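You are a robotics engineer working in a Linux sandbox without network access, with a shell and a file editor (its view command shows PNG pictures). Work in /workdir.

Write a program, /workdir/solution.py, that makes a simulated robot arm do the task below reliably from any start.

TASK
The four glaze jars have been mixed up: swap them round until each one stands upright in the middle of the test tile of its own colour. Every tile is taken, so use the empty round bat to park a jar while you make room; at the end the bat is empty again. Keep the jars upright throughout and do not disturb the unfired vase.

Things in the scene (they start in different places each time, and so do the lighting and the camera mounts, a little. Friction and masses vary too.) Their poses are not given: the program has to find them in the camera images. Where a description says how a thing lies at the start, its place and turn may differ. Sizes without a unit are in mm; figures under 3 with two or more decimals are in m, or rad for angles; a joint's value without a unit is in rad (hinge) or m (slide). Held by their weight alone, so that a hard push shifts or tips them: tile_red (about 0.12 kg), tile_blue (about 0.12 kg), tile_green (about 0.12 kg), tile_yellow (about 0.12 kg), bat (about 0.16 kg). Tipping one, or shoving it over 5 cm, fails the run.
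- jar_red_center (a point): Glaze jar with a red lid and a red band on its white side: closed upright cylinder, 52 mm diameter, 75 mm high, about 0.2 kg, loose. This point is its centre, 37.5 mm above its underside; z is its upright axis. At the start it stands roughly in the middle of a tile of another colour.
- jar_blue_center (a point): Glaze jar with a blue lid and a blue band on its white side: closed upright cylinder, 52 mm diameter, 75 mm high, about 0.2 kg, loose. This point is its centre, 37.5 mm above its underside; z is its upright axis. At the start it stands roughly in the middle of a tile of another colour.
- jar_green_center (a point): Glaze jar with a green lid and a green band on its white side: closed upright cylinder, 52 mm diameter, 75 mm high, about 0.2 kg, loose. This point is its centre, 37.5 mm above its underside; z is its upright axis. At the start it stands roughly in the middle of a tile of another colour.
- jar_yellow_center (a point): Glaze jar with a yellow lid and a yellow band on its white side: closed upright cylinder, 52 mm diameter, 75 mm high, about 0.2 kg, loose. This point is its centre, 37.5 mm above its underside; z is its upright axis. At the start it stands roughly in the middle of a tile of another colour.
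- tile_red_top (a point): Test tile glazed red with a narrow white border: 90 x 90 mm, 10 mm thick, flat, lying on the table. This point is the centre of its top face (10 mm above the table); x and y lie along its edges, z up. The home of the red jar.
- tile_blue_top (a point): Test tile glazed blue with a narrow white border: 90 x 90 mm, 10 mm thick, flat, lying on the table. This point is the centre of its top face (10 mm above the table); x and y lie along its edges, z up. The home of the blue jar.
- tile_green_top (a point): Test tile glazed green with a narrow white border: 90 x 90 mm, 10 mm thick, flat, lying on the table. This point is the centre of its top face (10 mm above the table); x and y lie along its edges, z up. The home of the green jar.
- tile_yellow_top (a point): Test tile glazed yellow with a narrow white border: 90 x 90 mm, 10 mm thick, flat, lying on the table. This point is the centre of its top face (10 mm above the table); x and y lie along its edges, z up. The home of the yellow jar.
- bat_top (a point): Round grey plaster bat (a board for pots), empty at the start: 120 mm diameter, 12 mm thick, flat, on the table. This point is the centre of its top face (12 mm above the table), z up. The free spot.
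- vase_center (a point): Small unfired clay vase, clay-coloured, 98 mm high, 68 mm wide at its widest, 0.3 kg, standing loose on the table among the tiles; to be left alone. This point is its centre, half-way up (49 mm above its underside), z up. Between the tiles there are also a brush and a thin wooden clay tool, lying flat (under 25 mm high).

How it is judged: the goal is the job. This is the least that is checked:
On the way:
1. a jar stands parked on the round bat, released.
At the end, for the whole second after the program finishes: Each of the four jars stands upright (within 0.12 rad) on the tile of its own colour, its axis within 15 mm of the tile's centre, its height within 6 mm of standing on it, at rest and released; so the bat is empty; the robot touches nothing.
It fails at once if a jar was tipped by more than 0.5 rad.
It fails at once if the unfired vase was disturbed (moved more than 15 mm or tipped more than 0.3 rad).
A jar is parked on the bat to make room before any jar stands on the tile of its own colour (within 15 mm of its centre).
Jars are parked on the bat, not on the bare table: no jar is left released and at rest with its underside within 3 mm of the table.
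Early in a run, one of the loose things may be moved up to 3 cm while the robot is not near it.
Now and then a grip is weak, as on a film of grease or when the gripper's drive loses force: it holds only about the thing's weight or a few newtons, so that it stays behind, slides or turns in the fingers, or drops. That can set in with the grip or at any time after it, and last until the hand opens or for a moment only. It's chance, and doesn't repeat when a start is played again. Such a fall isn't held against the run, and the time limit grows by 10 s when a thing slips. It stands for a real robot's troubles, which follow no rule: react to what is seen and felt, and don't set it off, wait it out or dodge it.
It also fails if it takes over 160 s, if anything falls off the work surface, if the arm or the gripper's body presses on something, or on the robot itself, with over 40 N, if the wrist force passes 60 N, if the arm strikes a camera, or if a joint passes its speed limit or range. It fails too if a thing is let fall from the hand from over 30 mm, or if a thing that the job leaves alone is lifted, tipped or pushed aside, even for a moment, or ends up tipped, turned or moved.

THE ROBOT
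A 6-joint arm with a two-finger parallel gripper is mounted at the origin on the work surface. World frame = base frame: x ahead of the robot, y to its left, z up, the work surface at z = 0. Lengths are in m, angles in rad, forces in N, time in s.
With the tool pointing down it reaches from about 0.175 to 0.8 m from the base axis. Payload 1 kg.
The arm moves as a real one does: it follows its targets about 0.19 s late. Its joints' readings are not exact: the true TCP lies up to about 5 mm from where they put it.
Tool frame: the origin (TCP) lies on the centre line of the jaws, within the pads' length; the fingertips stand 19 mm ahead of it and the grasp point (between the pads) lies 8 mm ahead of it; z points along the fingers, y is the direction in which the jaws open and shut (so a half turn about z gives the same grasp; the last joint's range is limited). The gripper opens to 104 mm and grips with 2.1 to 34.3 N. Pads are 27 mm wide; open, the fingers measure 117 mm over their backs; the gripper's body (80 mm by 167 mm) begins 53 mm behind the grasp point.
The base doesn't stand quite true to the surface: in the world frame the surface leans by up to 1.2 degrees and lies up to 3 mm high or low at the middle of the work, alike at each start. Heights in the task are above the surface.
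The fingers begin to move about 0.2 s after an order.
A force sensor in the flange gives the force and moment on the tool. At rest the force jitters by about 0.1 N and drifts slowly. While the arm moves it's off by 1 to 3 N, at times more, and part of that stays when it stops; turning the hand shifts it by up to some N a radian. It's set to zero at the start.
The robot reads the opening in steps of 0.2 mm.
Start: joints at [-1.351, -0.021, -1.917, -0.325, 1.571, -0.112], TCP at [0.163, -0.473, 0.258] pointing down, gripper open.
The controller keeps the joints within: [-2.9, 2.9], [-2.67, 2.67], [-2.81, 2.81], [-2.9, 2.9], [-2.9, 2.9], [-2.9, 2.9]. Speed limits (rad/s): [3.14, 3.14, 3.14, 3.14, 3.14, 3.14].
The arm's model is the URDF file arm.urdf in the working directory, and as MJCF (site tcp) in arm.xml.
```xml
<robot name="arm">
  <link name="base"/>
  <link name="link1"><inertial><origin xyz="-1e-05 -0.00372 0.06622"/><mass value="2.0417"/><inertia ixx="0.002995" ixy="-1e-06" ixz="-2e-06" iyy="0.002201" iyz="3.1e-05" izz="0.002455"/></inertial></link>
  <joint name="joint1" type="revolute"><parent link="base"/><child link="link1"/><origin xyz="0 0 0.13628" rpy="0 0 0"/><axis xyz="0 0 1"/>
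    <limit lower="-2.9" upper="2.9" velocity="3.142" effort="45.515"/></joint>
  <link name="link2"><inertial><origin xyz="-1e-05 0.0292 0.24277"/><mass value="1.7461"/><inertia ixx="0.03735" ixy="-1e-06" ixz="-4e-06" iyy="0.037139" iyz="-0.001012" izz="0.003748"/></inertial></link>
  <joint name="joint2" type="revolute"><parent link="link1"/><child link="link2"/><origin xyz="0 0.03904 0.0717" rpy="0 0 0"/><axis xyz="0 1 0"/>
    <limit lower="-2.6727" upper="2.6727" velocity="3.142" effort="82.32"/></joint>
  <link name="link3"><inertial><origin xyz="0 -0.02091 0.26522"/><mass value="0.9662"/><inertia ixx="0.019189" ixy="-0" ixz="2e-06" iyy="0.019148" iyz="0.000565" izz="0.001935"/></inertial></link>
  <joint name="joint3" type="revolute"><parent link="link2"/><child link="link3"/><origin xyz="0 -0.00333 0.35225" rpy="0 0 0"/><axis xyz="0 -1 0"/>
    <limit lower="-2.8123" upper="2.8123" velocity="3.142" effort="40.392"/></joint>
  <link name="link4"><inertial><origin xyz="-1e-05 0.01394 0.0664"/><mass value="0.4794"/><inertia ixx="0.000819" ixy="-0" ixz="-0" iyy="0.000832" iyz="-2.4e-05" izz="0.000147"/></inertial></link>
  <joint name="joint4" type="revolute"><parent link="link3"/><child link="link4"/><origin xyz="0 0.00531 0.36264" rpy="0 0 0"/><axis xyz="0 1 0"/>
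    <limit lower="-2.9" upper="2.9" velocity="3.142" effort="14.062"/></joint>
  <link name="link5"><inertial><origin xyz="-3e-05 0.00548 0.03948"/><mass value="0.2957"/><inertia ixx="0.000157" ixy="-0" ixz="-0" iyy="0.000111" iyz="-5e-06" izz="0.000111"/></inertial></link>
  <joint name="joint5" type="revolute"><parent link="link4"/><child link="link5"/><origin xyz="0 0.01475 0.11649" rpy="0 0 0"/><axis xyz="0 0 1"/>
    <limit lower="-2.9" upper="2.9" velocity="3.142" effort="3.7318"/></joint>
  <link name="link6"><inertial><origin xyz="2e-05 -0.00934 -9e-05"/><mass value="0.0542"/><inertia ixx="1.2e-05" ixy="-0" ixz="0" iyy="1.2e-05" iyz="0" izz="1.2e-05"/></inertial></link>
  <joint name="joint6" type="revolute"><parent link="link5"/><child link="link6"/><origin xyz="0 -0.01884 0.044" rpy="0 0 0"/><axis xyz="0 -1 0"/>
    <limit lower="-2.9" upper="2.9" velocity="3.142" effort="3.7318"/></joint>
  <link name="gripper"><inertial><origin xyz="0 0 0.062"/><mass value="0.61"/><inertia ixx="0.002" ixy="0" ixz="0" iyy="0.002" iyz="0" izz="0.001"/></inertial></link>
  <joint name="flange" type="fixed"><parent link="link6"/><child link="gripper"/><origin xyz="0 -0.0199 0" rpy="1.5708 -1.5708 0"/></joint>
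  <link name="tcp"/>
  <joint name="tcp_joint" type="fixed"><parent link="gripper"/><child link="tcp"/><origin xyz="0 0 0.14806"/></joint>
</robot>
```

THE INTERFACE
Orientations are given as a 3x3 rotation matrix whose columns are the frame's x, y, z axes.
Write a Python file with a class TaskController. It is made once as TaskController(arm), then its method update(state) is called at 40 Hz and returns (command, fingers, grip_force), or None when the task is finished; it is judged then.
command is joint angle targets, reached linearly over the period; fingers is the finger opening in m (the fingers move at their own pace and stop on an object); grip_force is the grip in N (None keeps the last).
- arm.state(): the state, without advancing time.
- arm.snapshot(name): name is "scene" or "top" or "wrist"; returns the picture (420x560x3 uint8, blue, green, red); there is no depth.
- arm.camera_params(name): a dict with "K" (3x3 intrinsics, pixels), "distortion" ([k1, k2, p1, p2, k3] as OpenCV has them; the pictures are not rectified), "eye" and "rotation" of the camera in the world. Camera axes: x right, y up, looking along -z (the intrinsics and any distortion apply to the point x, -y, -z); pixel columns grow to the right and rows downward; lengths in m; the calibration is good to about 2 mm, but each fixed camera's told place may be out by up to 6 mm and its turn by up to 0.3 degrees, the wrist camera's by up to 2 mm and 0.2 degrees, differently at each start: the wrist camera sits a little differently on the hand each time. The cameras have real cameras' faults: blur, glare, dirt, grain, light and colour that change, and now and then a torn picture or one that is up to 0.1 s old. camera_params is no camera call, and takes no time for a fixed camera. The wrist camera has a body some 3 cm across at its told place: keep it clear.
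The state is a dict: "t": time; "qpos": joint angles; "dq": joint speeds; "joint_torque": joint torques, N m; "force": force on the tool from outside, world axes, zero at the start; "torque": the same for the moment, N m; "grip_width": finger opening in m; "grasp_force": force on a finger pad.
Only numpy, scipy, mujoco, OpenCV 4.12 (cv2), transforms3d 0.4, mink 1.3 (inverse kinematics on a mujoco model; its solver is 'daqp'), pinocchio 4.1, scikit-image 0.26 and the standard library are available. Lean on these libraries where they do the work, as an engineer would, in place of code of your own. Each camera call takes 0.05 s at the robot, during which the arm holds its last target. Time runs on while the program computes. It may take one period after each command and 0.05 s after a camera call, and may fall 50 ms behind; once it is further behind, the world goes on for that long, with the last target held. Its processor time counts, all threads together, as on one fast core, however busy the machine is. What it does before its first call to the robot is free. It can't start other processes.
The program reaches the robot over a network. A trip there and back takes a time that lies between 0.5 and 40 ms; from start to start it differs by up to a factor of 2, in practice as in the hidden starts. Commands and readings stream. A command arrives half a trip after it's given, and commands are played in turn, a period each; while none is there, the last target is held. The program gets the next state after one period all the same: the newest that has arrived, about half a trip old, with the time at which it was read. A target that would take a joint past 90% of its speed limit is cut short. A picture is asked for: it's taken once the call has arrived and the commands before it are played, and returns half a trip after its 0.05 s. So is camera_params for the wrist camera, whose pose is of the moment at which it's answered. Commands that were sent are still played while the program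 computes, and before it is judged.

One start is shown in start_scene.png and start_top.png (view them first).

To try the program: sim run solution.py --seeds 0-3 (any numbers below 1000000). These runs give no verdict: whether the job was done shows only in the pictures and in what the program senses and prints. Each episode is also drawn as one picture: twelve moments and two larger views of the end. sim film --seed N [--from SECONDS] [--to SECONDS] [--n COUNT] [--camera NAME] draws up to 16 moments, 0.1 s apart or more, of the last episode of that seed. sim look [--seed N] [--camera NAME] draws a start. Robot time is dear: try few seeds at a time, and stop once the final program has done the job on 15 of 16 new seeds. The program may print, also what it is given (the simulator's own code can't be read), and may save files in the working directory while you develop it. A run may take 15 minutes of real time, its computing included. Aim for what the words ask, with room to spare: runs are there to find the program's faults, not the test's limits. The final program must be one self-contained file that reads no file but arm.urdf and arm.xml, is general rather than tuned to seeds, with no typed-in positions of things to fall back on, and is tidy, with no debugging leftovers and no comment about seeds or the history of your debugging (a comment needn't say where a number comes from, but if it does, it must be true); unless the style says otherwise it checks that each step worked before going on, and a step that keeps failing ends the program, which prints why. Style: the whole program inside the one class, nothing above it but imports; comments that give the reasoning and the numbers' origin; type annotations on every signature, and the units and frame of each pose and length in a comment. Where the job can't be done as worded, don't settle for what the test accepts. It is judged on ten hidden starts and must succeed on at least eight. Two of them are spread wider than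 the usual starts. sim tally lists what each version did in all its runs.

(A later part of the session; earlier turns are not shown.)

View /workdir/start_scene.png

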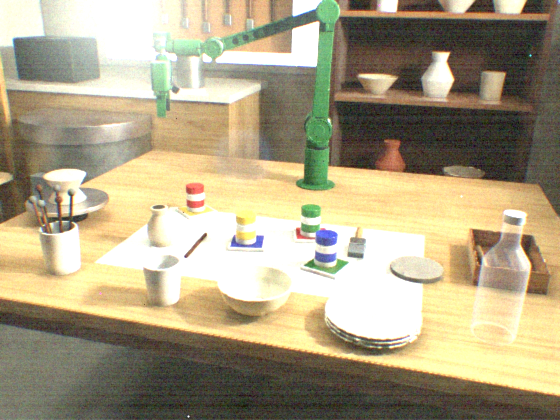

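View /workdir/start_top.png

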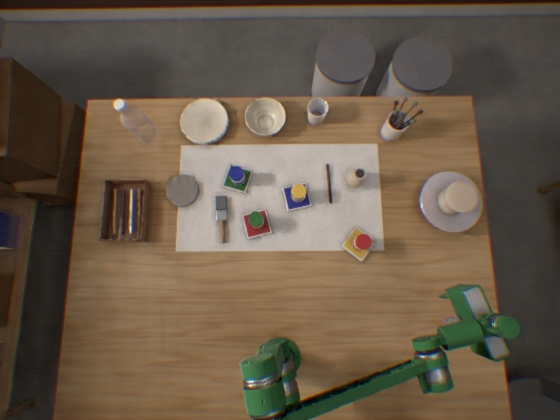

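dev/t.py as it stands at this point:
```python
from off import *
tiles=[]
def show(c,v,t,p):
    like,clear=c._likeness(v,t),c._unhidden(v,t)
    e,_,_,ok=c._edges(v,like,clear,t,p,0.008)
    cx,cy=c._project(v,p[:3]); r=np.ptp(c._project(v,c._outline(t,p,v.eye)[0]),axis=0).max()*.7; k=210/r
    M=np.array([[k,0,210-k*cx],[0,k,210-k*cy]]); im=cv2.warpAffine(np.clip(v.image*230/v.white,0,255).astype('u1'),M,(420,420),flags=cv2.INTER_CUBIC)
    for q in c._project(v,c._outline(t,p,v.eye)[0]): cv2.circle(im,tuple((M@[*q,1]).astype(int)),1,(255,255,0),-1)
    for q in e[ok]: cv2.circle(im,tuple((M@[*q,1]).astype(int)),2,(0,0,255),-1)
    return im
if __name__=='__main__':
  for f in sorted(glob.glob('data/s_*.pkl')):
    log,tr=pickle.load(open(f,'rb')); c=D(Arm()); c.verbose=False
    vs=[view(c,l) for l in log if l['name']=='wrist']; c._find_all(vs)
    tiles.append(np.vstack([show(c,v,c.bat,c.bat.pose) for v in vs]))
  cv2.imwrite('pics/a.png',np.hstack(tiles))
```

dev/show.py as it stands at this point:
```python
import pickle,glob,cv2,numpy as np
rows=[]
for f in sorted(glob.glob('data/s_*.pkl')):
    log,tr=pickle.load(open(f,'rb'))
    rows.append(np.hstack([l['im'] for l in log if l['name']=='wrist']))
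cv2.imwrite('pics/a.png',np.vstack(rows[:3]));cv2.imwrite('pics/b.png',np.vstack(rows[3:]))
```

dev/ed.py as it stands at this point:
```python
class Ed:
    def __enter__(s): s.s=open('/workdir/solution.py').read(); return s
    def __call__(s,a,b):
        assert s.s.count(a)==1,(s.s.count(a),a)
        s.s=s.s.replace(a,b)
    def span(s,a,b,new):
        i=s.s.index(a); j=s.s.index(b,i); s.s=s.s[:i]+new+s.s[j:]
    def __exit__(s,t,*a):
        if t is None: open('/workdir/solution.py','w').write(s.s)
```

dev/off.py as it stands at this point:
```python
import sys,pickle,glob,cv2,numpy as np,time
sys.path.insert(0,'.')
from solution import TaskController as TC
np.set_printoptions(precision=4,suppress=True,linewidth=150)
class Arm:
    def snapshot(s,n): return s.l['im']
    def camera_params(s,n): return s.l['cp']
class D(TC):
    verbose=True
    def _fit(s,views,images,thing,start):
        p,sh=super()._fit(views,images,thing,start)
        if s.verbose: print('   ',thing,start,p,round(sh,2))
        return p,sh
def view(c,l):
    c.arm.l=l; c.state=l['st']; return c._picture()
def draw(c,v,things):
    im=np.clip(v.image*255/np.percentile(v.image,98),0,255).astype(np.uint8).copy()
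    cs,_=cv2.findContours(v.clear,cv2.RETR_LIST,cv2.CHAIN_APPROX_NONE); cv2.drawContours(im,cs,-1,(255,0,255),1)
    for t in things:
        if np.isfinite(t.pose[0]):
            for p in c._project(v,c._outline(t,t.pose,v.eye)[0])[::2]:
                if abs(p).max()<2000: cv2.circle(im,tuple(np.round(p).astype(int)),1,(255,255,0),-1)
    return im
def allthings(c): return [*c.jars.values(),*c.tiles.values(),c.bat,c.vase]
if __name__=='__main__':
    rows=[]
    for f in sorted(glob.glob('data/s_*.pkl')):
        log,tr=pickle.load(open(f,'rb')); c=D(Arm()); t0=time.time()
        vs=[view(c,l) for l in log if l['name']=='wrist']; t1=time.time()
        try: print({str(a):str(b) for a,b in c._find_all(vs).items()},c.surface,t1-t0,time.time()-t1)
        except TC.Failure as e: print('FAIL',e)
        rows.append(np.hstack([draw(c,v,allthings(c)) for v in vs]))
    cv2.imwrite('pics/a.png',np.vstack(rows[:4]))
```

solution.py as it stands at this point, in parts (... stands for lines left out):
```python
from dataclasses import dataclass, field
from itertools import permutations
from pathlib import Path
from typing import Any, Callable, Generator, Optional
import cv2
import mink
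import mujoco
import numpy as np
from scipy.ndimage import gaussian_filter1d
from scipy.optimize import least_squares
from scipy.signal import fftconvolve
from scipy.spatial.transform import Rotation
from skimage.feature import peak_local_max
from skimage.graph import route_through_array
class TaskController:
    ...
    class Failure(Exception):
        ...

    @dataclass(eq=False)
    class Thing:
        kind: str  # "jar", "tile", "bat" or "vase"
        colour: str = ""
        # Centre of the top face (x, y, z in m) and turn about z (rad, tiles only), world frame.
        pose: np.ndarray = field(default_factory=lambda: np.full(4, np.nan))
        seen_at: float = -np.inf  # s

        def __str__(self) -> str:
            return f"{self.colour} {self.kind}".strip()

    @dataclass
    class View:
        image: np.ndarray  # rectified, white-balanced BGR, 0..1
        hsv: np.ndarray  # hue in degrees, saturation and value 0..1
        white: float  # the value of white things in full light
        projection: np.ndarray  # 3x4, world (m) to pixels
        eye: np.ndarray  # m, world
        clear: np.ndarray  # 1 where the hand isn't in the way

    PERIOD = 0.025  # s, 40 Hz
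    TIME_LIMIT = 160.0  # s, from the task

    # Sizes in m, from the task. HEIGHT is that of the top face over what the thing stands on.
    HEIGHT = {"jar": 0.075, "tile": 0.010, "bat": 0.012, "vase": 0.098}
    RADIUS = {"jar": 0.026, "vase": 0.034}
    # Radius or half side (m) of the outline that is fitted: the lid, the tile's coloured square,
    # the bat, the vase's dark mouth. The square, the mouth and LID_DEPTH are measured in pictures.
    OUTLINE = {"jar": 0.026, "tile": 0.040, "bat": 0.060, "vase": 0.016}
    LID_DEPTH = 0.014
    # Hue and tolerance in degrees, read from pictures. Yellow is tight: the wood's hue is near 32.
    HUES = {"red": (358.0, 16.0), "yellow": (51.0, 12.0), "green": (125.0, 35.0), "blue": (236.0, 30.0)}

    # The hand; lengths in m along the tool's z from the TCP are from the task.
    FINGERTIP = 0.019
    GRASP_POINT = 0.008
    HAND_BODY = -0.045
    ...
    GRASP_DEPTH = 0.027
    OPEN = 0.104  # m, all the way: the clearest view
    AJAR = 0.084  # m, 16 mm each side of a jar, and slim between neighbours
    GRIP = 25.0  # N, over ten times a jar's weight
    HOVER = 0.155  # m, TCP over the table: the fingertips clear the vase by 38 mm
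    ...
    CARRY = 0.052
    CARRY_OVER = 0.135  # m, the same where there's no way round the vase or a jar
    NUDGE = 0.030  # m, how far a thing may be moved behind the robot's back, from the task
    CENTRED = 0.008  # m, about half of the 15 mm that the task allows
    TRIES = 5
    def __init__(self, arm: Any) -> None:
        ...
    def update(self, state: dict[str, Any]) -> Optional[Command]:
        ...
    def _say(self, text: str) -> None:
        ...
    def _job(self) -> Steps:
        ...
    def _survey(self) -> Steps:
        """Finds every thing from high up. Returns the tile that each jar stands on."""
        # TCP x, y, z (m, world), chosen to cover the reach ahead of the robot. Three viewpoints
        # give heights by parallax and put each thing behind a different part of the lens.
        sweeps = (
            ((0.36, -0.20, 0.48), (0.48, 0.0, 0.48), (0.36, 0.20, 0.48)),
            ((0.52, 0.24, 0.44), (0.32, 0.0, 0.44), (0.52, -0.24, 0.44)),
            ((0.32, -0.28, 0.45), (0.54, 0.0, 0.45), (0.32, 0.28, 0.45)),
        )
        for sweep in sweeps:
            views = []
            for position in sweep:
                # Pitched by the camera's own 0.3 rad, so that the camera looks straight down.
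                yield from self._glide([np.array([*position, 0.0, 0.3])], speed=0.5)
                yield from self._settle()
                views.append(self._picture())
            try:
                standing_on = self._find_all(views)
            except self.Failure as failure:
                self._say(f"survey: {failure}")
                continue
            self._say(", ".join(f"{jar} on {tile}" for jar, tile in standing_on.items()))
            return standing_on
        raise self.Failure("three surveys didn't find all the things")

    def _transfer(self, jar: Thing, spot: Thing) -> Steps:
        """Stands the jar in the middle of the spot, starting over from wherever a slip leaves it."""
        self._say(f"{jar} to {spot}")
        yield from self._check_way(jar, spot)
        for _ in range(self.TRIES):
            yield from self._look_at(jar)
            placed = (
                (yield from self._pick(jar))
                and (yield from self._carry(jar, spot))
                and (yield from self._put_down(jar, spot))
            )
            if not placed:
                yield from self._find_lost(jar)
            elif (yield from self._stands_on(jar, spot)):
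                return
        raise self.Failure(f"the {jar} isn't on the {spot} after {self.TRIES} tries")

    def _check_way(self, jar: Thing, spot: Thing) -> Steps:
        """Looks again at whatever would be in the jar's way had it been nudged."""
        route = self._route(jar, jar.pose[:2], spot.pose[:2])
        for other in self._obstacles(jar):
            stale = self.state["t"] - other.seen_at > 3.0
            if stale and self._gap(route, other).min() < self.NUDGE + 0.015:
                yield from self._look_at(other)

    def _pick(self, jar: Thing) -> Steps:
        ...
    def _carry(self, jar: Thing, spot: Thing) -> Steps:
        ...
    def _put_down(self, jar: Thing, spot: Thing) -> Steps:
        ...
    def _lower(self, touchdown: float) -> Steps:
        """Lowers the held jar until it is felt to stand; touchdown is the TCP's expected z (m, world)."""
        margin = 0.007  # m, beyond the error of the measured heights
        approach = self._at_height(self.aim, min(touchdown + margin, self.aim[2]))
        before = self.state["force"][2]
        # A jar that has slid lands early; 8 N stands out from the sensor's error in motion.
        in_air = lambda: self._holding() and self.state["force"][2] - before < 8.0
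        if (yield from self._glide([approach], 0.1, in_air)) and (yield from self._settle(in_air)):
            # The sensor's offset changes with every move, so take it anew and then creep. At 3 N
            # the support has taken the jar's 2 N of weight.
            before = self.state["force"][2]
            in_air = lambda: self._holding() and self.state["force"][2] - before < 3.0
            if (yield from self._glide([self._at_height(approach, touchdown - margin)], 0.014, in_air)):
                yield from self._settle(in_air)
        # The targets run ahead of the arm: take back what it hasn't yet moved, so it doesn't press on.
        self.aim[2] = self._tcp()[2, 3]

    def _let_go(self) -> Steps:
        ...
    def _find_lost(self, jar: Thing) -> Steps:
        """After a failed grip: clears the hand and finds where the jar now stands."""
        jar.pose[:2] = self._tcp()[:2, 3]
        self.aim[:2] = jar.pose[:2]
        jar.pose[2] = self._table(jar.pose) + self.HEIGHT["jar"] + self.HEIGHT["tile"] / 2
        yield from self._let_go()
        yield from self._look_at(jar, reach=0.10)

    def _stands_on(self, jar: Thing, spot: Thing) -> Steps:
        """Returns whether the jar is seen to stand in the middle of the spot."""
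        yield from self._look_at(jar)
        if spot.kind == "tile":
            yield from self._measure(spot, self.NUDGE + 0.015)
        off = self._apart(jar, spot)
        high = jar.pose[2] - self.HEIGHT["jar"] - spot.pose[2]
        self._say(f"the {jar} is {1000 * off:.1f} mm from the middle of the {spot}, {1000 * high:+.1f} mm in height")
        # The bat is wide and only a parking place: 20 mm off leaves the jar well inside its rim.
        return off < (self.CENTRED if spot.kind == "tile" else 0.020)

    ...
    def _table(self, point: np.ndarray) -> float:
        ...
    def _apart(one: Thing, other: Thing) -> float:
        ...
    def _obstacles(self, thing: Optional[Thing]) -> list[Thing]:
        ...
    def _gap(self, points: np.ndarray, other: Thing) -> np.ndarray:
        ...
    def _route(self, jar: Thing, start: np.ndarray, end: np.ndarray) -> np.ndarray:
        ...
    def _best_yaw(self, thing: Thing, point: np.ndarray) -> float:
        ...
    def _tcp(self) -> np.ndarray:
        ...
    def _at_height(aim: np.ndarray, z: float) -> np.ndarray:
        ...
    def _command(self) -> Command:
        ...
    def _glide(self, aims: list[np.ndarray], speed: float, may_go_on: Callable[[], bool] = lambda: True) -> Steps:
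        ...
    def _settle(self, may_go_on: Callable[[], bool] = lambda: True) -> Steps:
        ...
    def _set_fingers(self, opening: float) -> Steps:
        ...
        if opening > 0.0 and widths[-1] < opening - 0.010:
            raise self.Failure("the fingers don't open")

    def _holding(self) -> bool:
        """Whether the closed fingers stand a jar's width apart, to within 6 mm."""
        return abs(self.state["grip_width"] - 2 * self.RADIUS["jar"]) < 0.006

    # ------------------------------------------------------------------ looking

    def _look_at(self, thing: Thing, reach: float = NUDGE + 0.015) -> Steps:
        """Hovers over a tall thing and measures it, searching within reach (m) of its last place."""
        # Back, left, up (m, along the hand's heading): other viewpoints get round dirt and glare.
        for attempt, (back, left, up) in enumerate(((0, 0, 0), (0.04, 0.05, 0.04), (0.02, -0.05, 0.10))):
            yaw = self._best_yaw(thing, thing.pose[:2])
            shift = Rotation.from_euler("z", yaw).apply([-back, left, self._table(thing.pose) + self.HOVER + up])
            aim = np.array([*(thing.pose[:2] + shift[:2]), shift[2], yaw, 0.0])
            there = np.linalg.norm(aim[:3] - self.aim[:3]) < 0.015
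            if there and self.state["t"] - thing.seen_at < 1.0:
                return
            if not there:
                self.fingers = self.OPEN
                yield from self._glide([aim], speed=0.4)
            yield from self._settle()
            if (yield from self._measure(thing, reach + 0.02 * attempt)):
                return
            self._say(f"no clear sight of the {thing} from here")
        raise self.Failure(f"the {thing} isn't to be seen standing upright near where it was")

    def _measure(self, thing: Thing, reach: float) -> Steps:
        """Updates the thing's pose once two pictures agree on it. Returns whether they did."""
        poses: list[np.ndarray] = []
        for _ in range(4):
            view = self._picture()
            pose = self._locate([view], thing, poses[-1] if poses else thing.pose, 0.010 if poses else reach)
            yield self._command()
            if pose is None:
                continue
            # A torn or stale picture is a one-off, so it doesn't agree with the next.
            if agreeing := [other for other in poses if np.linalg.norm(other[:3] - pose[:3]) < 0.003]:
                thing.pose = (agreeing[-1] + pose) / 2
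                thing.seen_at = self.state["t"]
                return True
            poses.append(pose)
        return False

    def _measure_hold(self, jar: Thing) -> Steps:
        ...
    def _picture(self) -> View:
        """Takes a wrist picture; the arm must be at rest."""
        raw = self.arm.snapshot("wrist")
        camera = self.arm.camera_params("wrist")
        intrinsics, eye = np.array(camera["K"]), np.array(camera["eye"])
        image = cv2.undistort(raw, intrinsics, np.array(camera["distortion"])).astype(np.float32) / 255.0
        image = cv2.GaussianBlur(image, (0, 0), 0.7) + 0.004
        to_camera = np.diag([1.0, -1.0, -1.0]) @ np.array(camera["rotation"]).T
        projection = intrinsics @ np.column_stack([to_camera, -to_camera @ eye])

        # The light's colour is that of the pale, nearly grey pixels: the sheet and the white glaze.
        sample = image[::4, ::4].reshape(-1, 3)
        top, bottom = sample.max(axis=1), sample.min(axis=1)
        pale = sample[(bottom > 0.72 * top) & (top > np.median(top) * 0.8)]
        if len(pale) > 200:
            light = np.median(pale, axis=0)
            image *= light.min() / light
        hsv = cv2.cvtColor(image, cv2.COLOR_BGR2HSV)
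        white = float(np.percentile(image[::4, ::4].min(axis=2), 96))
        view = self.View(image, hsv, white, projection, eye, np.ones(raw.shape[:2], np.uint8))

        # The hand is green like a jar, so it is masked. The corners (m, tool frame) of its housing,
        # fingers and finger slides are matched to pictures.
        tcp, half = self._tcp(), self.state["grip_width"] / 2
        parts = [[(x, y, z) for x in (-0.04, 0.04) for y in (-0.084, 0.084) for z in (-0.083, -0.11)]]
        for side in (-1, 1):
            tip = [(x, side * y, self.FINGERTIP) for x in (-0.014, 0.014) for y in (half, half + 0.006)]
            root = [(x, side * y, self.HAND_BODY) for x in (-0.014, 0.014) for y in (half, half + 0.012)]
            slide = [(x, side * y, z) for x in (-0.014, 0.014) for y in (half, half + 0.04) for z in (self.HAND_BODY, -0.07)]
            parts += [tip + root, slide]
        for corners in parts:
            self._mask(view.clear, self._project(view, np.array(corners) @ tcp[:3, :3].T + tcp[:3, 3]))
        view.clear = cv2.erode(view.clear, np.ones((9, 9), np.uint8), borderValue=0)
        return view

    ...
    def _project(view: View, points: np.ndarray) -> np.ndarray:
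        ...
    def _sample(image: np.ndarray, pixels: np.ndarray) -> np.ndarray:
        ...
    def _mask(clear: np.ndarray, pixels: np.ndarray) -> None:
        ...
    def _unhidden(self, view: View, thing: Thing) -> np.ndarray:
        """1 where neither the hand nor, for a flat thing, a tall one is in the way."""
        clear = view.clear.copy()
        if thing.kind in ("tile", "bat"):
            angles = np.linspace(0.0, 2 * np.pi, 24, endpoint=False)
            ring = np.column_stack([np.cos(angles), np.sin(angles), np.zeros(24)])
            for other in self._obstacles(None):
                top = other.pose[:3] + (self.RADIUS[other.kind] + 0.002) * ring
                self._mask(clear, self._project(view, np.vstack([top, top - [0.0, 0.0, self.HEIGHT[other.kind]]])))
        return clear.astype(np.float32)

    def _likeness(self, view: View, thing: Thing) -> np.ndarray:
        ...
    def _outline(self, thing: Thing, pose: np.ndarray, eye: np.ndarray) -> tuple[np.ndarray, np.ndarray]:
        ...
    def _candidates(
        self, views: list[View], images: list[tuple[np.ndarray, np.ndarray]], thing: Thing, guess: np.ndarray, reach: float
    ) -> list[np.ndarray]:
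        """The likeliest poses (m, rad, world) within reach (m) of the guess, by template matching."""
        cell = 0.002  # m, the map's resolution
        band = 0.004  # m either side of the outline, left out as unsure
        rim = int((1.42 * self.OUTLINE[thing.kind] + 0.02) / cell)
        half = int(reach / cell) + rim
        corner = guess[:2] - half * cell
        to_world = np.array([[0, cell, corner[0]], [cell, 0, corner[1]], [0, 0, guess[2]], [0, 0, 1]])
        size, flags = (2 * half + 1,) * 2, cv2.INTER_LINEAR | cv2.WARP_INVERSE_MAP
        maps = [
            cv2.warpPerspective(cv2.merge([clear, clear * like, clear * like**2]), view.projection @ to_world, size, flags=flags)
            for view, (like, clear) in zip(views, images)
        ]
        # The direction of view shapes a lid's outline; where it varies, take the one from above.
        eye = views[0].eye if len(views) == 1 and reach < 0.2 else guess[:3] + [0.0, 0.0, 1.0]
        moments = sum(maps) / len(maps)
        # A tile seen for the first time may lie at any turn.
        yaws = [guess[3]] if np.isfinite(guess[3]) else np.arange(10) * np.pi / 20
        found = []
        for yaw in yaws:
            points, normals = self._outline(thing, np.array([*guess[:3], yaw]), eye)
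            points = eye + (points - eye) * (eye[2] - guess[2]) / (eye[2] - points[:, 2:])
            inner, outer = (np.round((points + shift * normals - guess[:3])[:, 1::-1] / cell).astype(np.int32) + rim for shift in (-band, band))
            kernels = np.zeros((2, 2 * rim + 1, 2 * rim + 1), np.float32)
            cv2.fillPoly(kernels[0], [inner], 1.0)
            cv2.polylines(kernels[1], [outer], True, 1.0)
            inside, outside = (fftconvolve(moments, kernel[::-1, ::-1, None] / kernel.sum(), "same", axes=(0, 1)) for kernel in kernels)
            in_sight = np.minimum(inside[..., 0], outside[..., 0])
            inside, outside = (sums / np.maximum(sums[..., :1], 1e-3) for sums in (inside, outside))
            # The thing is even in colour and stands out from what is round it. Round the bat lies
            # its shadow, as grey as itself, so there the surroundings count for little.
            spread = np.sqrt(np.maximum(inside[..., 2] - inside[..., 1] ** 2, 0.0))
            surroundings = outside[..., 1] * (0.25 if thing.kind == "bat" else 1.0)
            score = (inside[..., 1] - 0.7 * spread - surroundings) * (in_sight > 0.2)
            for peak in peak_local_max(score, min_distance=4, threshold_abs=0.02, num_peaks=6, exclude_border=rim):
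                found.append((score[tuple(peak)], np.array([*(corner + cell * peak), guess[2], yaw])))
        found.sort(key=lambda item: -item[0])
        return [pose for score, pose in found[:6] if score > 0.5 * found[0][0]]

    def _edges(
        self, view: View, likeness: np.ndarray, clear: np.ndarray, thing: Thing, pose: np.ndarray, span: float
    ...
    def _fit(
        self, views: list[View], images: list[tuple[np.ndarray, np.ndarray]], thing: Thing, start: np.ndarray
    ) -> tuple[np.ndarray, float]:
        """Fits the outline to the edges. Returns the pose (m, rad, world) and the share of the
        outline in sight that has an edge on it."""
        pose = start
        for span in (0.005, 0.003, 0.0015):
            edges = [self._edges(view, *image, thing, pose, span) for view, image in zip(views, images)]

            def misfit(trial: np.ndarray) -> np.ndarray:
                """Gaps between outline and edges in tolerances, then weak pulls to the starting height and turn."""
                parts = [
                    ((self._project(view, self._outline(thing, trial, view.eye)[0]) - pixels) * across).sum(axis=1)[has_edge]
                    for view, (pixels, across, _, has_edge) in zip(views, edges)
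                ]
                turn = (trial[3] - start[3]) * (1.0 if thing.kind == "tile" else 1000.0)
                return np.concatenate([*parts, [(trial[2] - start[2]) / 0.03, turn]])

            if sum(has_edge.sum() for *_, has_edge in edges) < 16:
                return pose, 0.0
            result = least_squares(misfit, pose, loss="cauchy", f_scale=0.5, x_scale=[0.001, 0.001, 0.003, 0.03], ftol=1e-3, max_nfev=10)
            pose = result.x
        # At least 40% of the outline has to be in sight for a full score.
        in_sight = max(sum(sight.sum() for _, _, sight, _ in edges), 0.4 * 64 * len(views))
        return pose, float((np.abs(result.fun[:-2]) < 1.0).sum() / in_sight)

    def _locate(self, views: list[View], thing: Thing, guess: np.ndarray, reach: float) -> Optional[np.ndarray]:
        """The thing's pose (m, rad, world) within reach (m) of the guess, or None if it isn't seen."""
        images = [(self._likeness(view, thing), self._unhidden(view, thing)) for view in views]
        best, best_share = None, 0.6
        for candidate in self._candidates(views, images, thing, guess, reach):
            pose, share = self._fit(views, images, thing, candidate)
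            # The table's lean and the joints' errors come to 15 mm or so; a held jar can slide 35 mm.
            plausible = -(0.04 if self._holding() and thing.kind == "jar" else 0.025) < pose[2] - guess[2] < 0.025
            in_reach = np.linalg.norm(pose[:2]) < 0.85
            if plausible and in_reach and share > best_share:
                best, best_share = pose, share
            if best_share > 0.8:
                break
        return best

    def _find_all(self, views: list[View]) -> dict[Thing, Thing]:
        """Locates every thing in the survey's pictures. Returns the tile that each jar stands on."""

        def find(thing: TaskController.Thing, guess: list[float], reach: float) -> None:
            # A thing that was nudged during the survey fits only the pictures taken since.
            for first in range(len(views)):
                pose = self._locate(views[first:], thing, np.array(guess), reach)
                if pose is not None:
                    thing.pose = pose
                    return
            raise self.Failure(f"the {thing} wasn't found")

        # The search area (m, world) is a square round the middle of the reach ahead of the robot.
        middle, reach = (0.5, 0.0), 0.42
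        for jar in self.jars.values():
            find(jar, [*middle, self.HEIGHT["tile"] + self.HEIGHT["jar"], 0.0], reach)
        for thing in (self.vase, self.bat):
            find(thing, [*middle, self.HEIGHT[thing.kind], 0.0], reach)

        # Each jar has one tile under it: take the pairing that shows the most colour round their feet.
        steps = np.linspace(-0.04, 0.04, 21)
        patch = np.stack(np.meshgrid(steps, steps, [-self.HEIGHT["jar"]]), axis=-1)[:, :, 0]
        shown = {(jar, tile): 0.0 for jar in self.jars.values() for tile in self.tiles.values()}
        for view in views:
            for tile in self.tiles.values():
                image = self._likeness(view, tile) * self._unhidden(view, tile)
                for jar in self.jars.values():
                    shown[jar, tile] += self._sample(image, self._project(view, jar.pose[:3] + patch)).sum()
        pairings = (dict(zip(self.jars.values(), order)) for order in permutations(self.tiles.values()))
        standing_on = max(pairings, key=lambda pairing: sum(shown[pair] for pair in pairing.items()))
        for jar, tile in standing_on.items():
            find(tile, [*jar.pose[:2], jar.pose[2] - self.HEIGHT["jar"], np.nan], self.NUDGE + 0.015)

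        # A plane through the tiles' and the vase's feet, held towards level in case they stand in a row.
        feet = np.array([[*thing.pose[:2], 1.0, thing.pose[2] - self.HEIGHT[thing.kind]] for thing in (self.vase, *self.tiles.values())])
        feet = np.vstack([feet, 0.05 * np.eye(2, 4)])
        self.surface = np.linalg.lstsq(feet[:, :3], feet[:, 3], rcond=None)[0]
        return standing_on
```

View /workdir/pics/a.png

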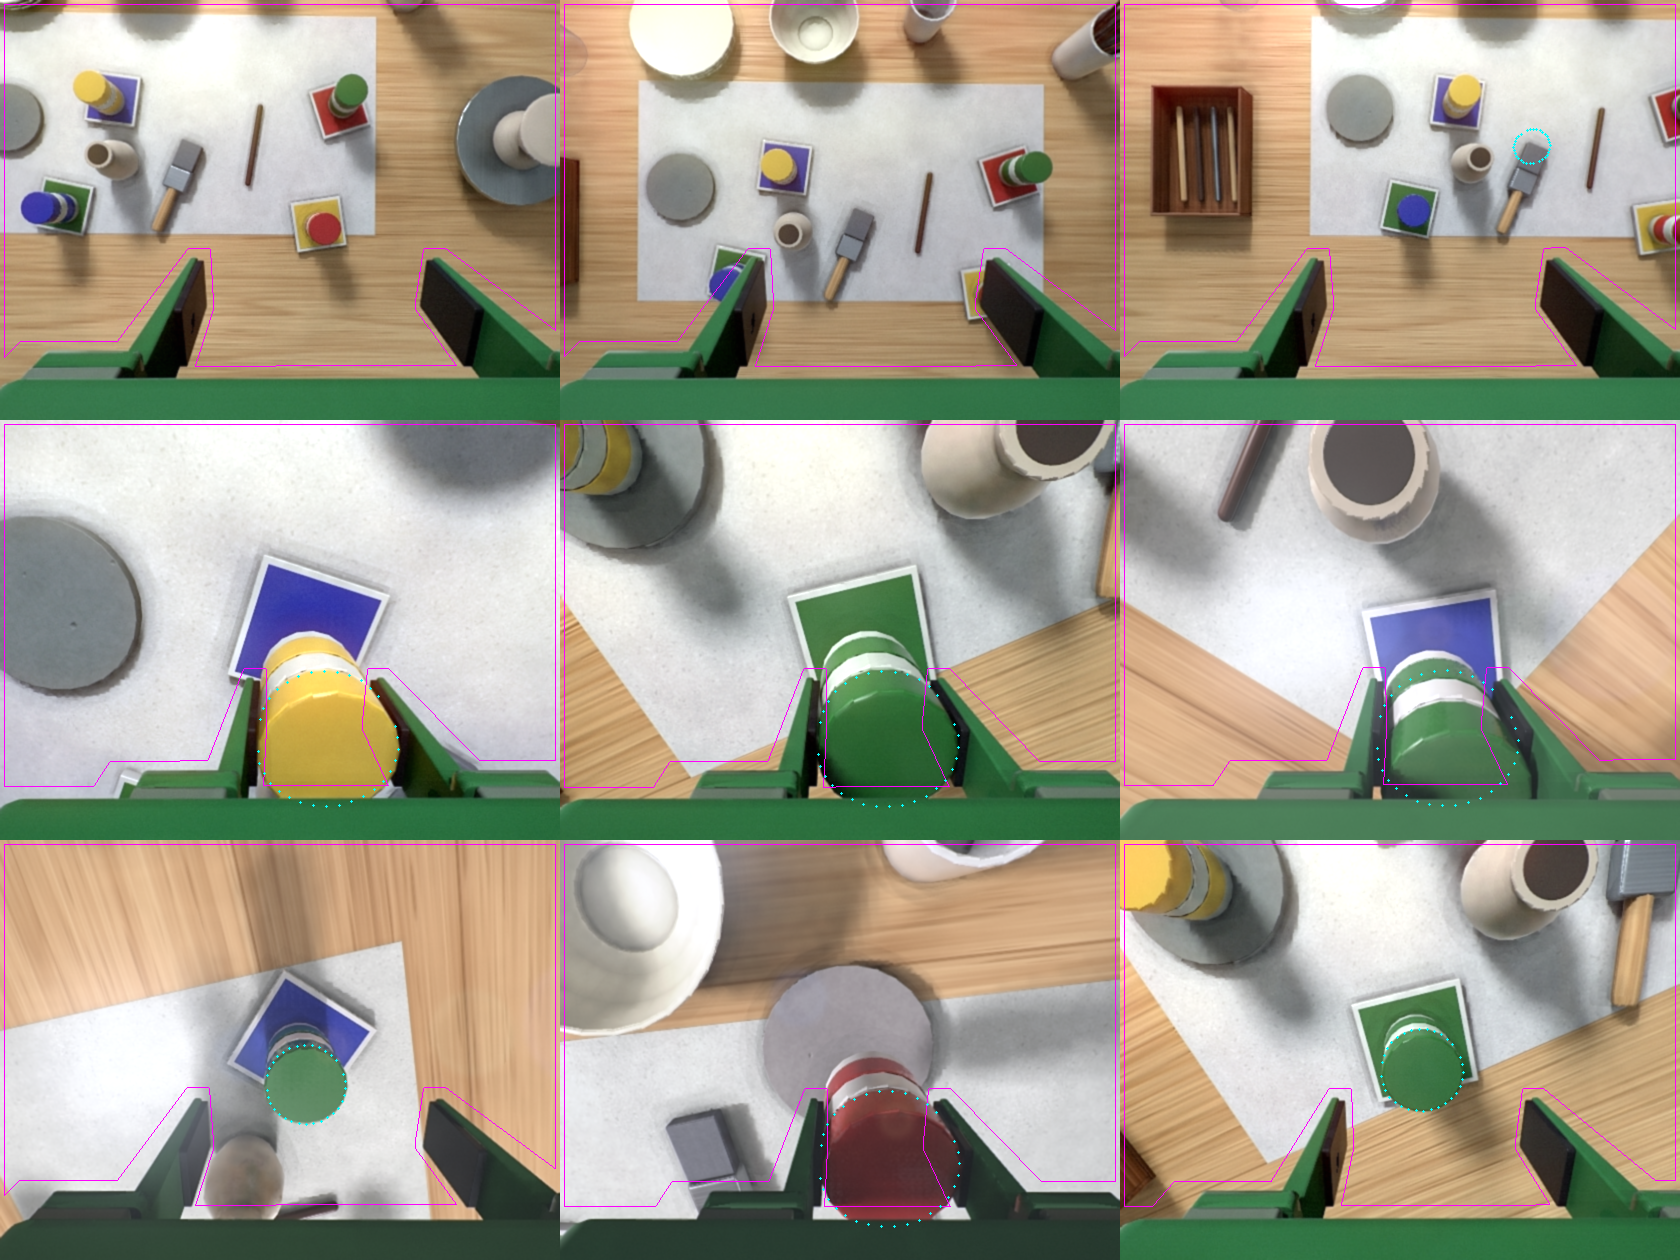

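```bash
cd /workdir; cat > dev/t3.py <<'E'
from off import *
from t import show
A=pickle.load(open('data/x_229176.pkl','rb'))[0];B=pickle.load(open('data/x_4a5134.pkl','rb'))[0]
c=D(Arm())
def one(l,k=0):
    v=view(c,l); v.clear[:365]=1
    n,g,r,p,sh,_=l['loc'][k]; t={str(t):t for t in allthings(c)}[n]; t.pose=g if p is None else p
    return show(c,v,t,t.pose)
ims=[one(l) for l in (B[17],B[3],B[33],B[49],A[48],A[80],A[32],B[77],A[8],A[42],A[26],B[9])]
cv2.imwrite('pics/a.png',np.vstack([np.hstack(ims[i:i+4]) for i in (0,4,8)]))
E
python3 dev/t3.py
```

View /workdir/pics/a.png

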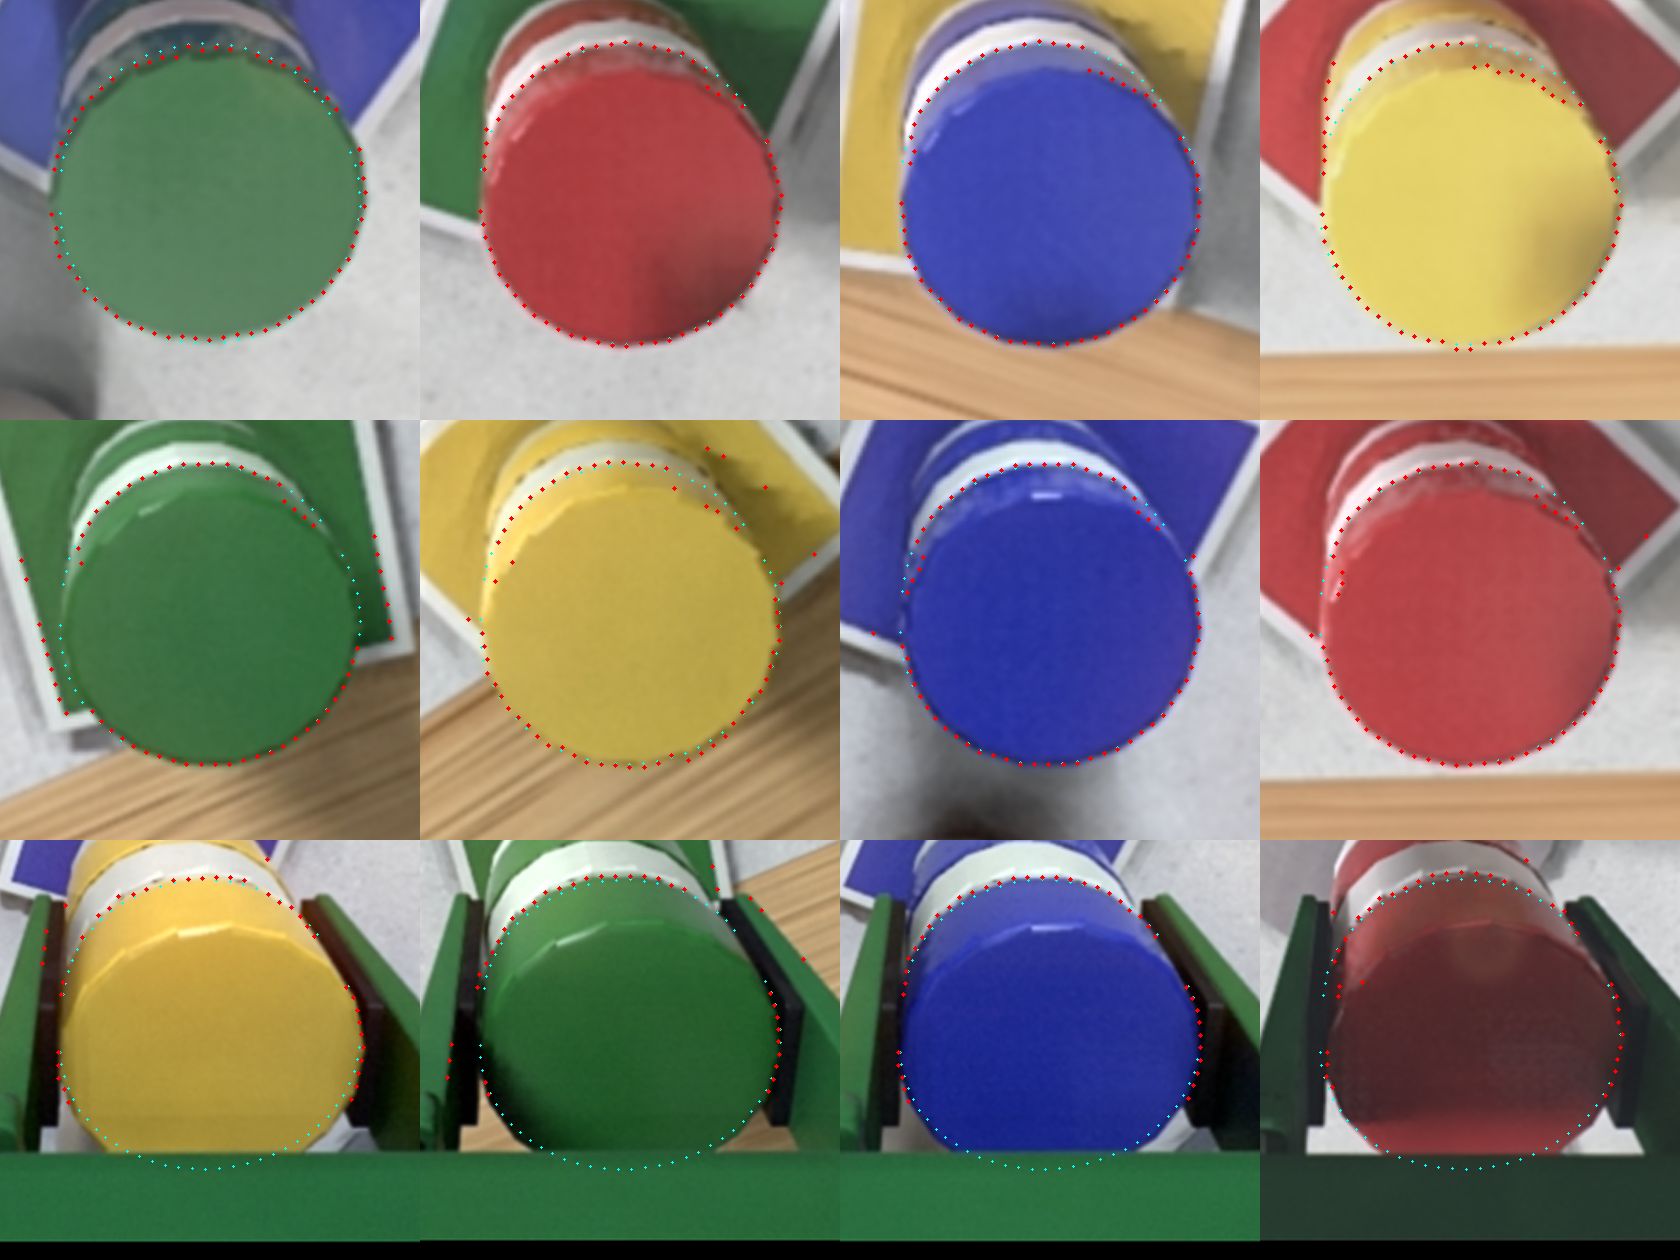

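```bash
cd /workdir/dev; python3 - <<'E'
from ed import Ed
with Ed() as r:
    r('OUTLINE = {"jar": 0.026,','OUTLINE = {"jar": 0.0256,')
    r("The square, the mouth and LID_DEPTH are measured in pictures.","All but the bat, and LID_DEPTH, are measured in pictures.")
    r("        clear: np.ndarray  # 1 where the hand isn't in the way\n","        past_housing: np.ndarray  # 1 where the hand's housing isn't in the way\n        clear: np.ndarray  # 1 where the fingers aren't either\n")
    r.span("        # TCP x, y, z (m, world), chosen","        for sweep in sweeps",'''        # TCP x, y, z (m, world), chosen so that two or more views cover each part of the reach ahead
        # of the robot: that gives heights by parallax and gets round the fingers and dirt on the lens.
        sweeps = (
            ((0.33, -0.24, 0.48), (0.48, -0.12, 0.48), (0.33, 0.0, 0.48), (0.48, 0.12, 0.48), (0.33, 0.24, 0.48)),
            ((0.50, 0.26, 0.43), (0.30, 0.13, 0.43), (0.52, 0.0, 0.43), (0.30, -0.13, 0.43), (0.50, -0.26, 0.43)),
        )
''')
    r("three surveys didn't","two surveys didn't")
    r.span("        view = self.View(image, hsv","        return view\n",'''        view = self.View(image, hsv, white, projection, eye, *np.ones((2, *raw.shape[:2]), np.uint8))

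        # The hand is green like a jar, so it is masked. The corners (m, tool frame) of its housing,
        # fingers and finger slides are matched to pictures.
        tcp, half = self._tcp(), self.state["grip_width"] / 2
        housing = [(x, y, z) for x in (-0.04, 0.04) for y in (-0.084, 0.084) for z in (-0.084, -0.11)]
        parts = [(view.past_housing, housing), (view.clear, housing)]
        for side in (-1, 1):
            tip = [(x, side * y, self.FINGERTIP) for x in (-0.014, 0.014) for y in (half, half + 0.006)]
            root = [(x, side * y, self.HAND_BODY) for x in (-0.014, 0.014) for y in (half, half + 0.012)]
            slide = [(x, side * y, z) for x in (-0.014, 0.014) for y in (half, half + 0.04) for z in (self.HAND_BODY, -0.07)]
            parts += [(view.clear, tip + root), (view.clear, slide)]
        for mask, corners in parts:
            self._mask(mask, self._project(view, np.array(corners) @ tcp[:3, :3].T + tcp[:3, 3]))
        # A margin of 4 pixels for the error of the camera's mount.
        view.past_housing, view.clear = (cv2.erode(mask, np.ones((9, 9), np.uint8), borderValue=0) for mask in (view.past_housing, view.clear))
''')
    r("""        clear = view.clear.copy()
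""","""        # A held jar's lid is nearer to the camera than the fingers are.
        clear = (view.past_housing if self._in_hand(thing) else view.clear).copy()
""")
    r("""    # ------------------------------------------------------------------ looking
""",'''    def _in_hand(self, thing: Thing) -> bool:
        """Whether the thing is a jar and one is held; no other jar is looked for then."""
        return thing.kind == "jar" and self._holding()

    # ------------------------------------------------------------------ looking
''')
    r("""-(0.04 if self._holding() and thing.kind == "jar" else 0.025)""","-(0.04 if self._in_hand(thing) else 0.025)")
    r("moments = sum(maps) / len(maps)","moments = sum(maps)")
    r("(in_sight > 0.2)","(in_sight > enough)")
    r("        found = []\n","        enough = 0.2 if len(views) == 1 else 0.7  # of one view's worth of the thing\n        found = []\n")
    r("""        # At least 40% of the outline has to be in sight for a full score.
        in_sight = max(sum(sight.sum() for _, _, sight, _ in edges), 0.4 * 64 * len(views))""",
"""        # A full score takes 40% of the outline in sight, or a whole one's worth over several views.
        in_sight = max(sum(sight.sum() for _, _, sight, _ in edges), 26 if len(views) == 1 else 64)""")
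    # locate returns the share too
    r("""reach: float) -> Optional[np.ndarray]:
        \"\"\"The thing's pose (m, rad, world) within reach (m) of the guess, or None if it isn't seen.\"\"\"""",
"""reach: float) -> tuple[Optional[np.ndarray], float]:
        \"\"\"The thing's pose (m, rad, world) within reach (m) of the guess, or None if it isn't seen,
        and the share of its outline that was found.\"\"\"""")
    r("""                break
        return best
""","""                break
        return best, best_share
""")
    r("pose = self._locate([view], thing, poses[-1] if poses else thing.pose, 0.010 if poses else reach)","pose, _ = self._locate([view], thing, thing.pose, reach)")
    r.span("            for first in range(len(views)):","        # The search area",'''            best, best_share = None, 0.0
            for first in range(len(views) - 1):
                pose, share = self._locate(views[first:], thing, np.array(guess), reach)
                if pose is not None and share > best_share:
                    best, best_share = pose, share
                if best_share > 0.75:
                    break
            if best is None:
                raise self.Failure(f"the {thing} wasn't found")
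            thing.pose = best

''')
    r("            yield from self._look_at(jar)\n            placed","            yield from self._look_at_jar(jar)\n            placed")
    r("yield from self._look_at(jar, reach=0.10)","yield from self._look_at_jar(jar, reach=0.10)")
    r.span("        yield from self._look_at(jar)\n        if spot.kind","        # The bat is wide",'''        yield from self._look_at_jar(jar)
        off = self._apart(jar, spot)
        self._say(f"the {jar} stands {1000 * off:.1f} mm from the middle of the {spot}")
''')
    r('''        """Looks again at whatever would be in the jar's way had it been nudged."""
''','''        """Looks at the spot if it hasn't been seen from close by, and again at whatever would be in
        the jar's way had it been nudged."""
        if spot.seen_at < 0.0:
            yield from self._look_at(spot)
''')
    r("seen_at: float = -np.inf  # s","seen_at: float = -np.inf  # s, when it was last measured from close by")
    r("Hovers over a tall thing and","Hovers over a thing and")
    r('''    def _measure(self, thing''','''    def _look_at_jar(self, jar: Thing, reach: float = NUDGE + 0.015) -> Steps:
        """Measures a standing jar and what it stands on, searching within reach (m)."""
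        yield from self._look_at(jar, reach)
        under = min((self.bat, *self.tiles.values()), key=lambda spot: self._apart(jar, spot))
        if under.kind == "tile" and self._apart(jar, under) < self.OUTLINE["tile"] + self.NUDGE:
            yield from self._measure(under, self.NUDGE + 0.015)
        # The lid's glossy side can pass for its outline, which spoils the distance but not the
        # direction: slide the jar along the line of sight to the height of what it stands on.
        ground = under.pose[2] if self._apart(jar, under) < self.OUTLINE[under.kind] + 0.005 else self._table(jar.pose)
        eye = np.array(self.arm.camera_params("wrist")["eye"])
        jar.pose[:3] = eye + (jar.pose[:3] - eye) * (eye[2] - ground - self.HEIGHT["jar"]) / (eye[2] - jar.pose[2])

    def _measure(self, thing''')
    r("""        margin = 0.007  # m, beyond the error of the measured heights""","""        margin = 0.009  # m, about twice the largest error of the measured heights""")
    r("""            yield from self._look_at_jar(jar)
            placed""","""            if self.state["t"] - jar.seen_at > 1.0:
                yield from self._look_at_jar(jar)
            placed""")
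    r("""            there = np.linalg.norm(aim[:3] - self.aim[:3]) < 0.015
            if there and self.state["t"] - thing.seen_at < 1.0:
                return
            if not there:
""","""            if np.linalg.norm(aim[:3] - self.aim[:3]) > 0.015:
""")
s=open('wrap.txt').read()
s=s.replace("s.shares=[]; p=super()._locate(views,thing,guess,reach)","s.shares=[]; p,sh=super()._locate(views,thing,guess,reach)").replace("s.bat,s.vase]})); return p","s.bat,s.vase]})); return p,sh")
s=s.replace("            n='data/r_","            for l in s.log: l['im']=cv2.imencode('.jpg',l['im'],[1,97,cv2.IMWRITE_JPEG_SAMPLING_FACTOR,cv2.IMWRITE_JPEG_SAMPLING_FACTOR_444])[1]\n            n='data/r_")
open('wrap.txt','w').write(s)
s=open('off.py').read().replace("return s.l['im']","return s.l['im'] if s.l['im'].ndim==3 else cv2.imdecode(s.l['im'],1)");open('off.py','w').write(s)
E
cd ..; cat > dev/t4.py <<'E'
from off import *
c=D(Arm()); c.verbose=False
for f in sorted(glob.glob('data/x_*.pkl')):
    for i,l in enumerate(pickle.load(open(f,'rb'))[0]):
        if l['st']['grip_width']<.06 and 'jar' in l['loc'][0][0] and i%2==0:
            n,g,r,p,sh,_=l['loc'][0]; t={str(t):t for t in allthings(c)}[n]
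            v=view(c,l); p,sh=c._locate([v],t,g,r)
            print(i,n,None if p is None else (c._tcp()[:3,:3].T@(p-g)[:3]*1000).round(1),round(sh,2),l['st']['grip_width'],round(l['st']['grasp_force'],1))
E
python3 dev/t4.py;  python3 dev/off.py | grep -E "FAIL|\{'"
```

```text
8 yellow jar [ 2.6 -0.9 -4.6] 1.0 0.051644999999999996 25.0
10 yellow jar [ 2.6 -0.9 -4.9] 0.98 0.051644999999999996 25.0
12 yellow jar [ 2.4 -1.1 -4.4] 0.91 0.051644999999999996 25.0
14 yellow jar [ 2.3 -1.3 -4.4] 0.91 0.051644999999999996 25.0
22 blue jar [ 2.6 -1.  -3.8] 0.98 0.051644999999999996 25.0
24 blue jar [ 2.8 -1.  -4.2] 0.96 0.051644999999999996 25.0
26 blue jar [ 2.3 -0.9 -3.5] 1.0 0.051644999999999996 25.0
28 blue jar [ 2.3 -0.8 -3.6] 1.0 0.051644999999999996 25.0
38 green jar [ 2.6 -0.8 -3.5] 0.82 0.051644999999999996 25.0
40 green jar [ 2.6 -0.9 -3.8] 0.78 0.051644999999999996 25.0
42 green jar [ 2.5 -1.  -3.2] 0.96 0.051644999999999996 25.0
44 green jar [ 2.6 -1.  -3. ] 0.96 0.051644999999999996 25.0
54 red jar [ 2.7 -1.  -4. ] 0.93 0.051644999999999996 25.0
56 red jar [ 2.8 -0.6 -4.1] 0.91 0.051644999999999996 25.0
58 red jar [ 2.7 -1.1 -3.6] 0.96 0.051644999999999996 25.0
60 red jar [ 2.7 -1.4 -3.5] 0.91 0.051644999999999996 25.0
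70 yellow jar [ 2.3 -1.  -3.9] 0.89 0.051644999999999996 25.0
72 yellow jar [ 2.3 -1.  -4. ] 0.89 0.051644999999999996 25.0
74 yellow jar [ 2.7 -1.2 -4.1] 0.89 0.051644999999999996 25.0
76 yellow jar [ 2.8 -2.1 -4. ] 0.87 0.051644999999999996 25.0
6 red jar [ 1.9  0.5 -2.1] 0.96 0.051644999999999996 25.0
8 red jar [ 2.   0.4 -2.3] 0.96 0.051644999999999996 25.0
10 red jar [ 2.  -1.  -1.8] 0.91 0.051644999999999996 25.0
12 red jar [ 2.  -0.8 -1.8] 0.96 0.051644999999999996 25.0
20 green jar [ -6.9   1.2 -11.7] 0.88 0.051644999999999996 24.9
22 green jar [ -7.1   1.5 -11.7] 0.88 0.051644999999999996 24.9
24 green jar [ -6.3   0.9 -11.3] 0.73 0.051644999999999996 24.9
26 green jar [ -6.6   0.9 -10.6] 0.7 0.051644999999999996 24.9
36 blue jar [ 2.3  0.6 -3.3] 0.93 0.051644999999999996 25.0
38 blue jar [ 2.4  0.6 -3.5] 0.93 0.051644999999999996 25.0
40 blue jar [ 2.8  0.8 -3.7] 0.87 0.051644999999999996 25.0
42 blue jar [ 2.8  0.9 -3.5] 0.84 0.051644999999999996 25.0
52 yellow jar [ 2.5  0.6 -3.9] 0.89 0.051644999999999996 25.0
54 yellow jar [ 2.8  0.6 -4.1] 0.89 0.051644999999999996 25.0
56 yellow jar [ 2.7  0.6 -4.1] 0.98 0.051644999999999996 25.0
58 yellow jar [ 2.7  0.5 -4.1] 0.96 0.051644999999999996 25.0
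68 red jar [ 2.1  0.5 -2.4] 0.96 0.051644999999999996 25.0
70 red jar [ 2.1  0.5 -2.6] 0.93 0.051644999999999996 25.0
72 red jar [ 2.   0.5 -2.6] 0.96 0.051644999999999996 25.0
74 red jar [ 1.5  0.6 -1.5] 0.91 0.051644999999999996 25.0
{'red jar': 'green tile', 'yellow jar': 'blue tile', 'green jar': 'red tile', 'blue jar': 'yellow tile'} [-0.0078  0.0153  0.0058] 0.04273366928100586 1.1680378913879395
{'red jar': 'green tile', 'yellow jar': 'red tile', 'green jar': 'blue tile', 'blue jar': 'yellow tile'} [ 0.0135  0.0144 -0.0066] 0.04077434539794922 1.056272268295288
{'red jar': 'green tile', 'yellow jar': 'blue tile', 'green jar': 'red tile', 'blue jar': 'yellow tile'} [-0.0037  0.0202  0.0018] 0.03628659248352051 1.1930959224700928
{'red jar': 'yellow tile', 'yellow jar': 'blue tile', 'green jar': 'red tile', 'blue jar': 'green tile'} [-0.0288  0.0256  0.0165] 0.03691244125366211 1.1871356964111328
{'red jar': 'green tile', 'yellow jar': 'red tile', 'green jar': 'blue tile', 'blue jar': 'yellow tile'} [ 0.0102  0.0135 -0.0045] 0.03884696960449219 1.1377034187316895
```

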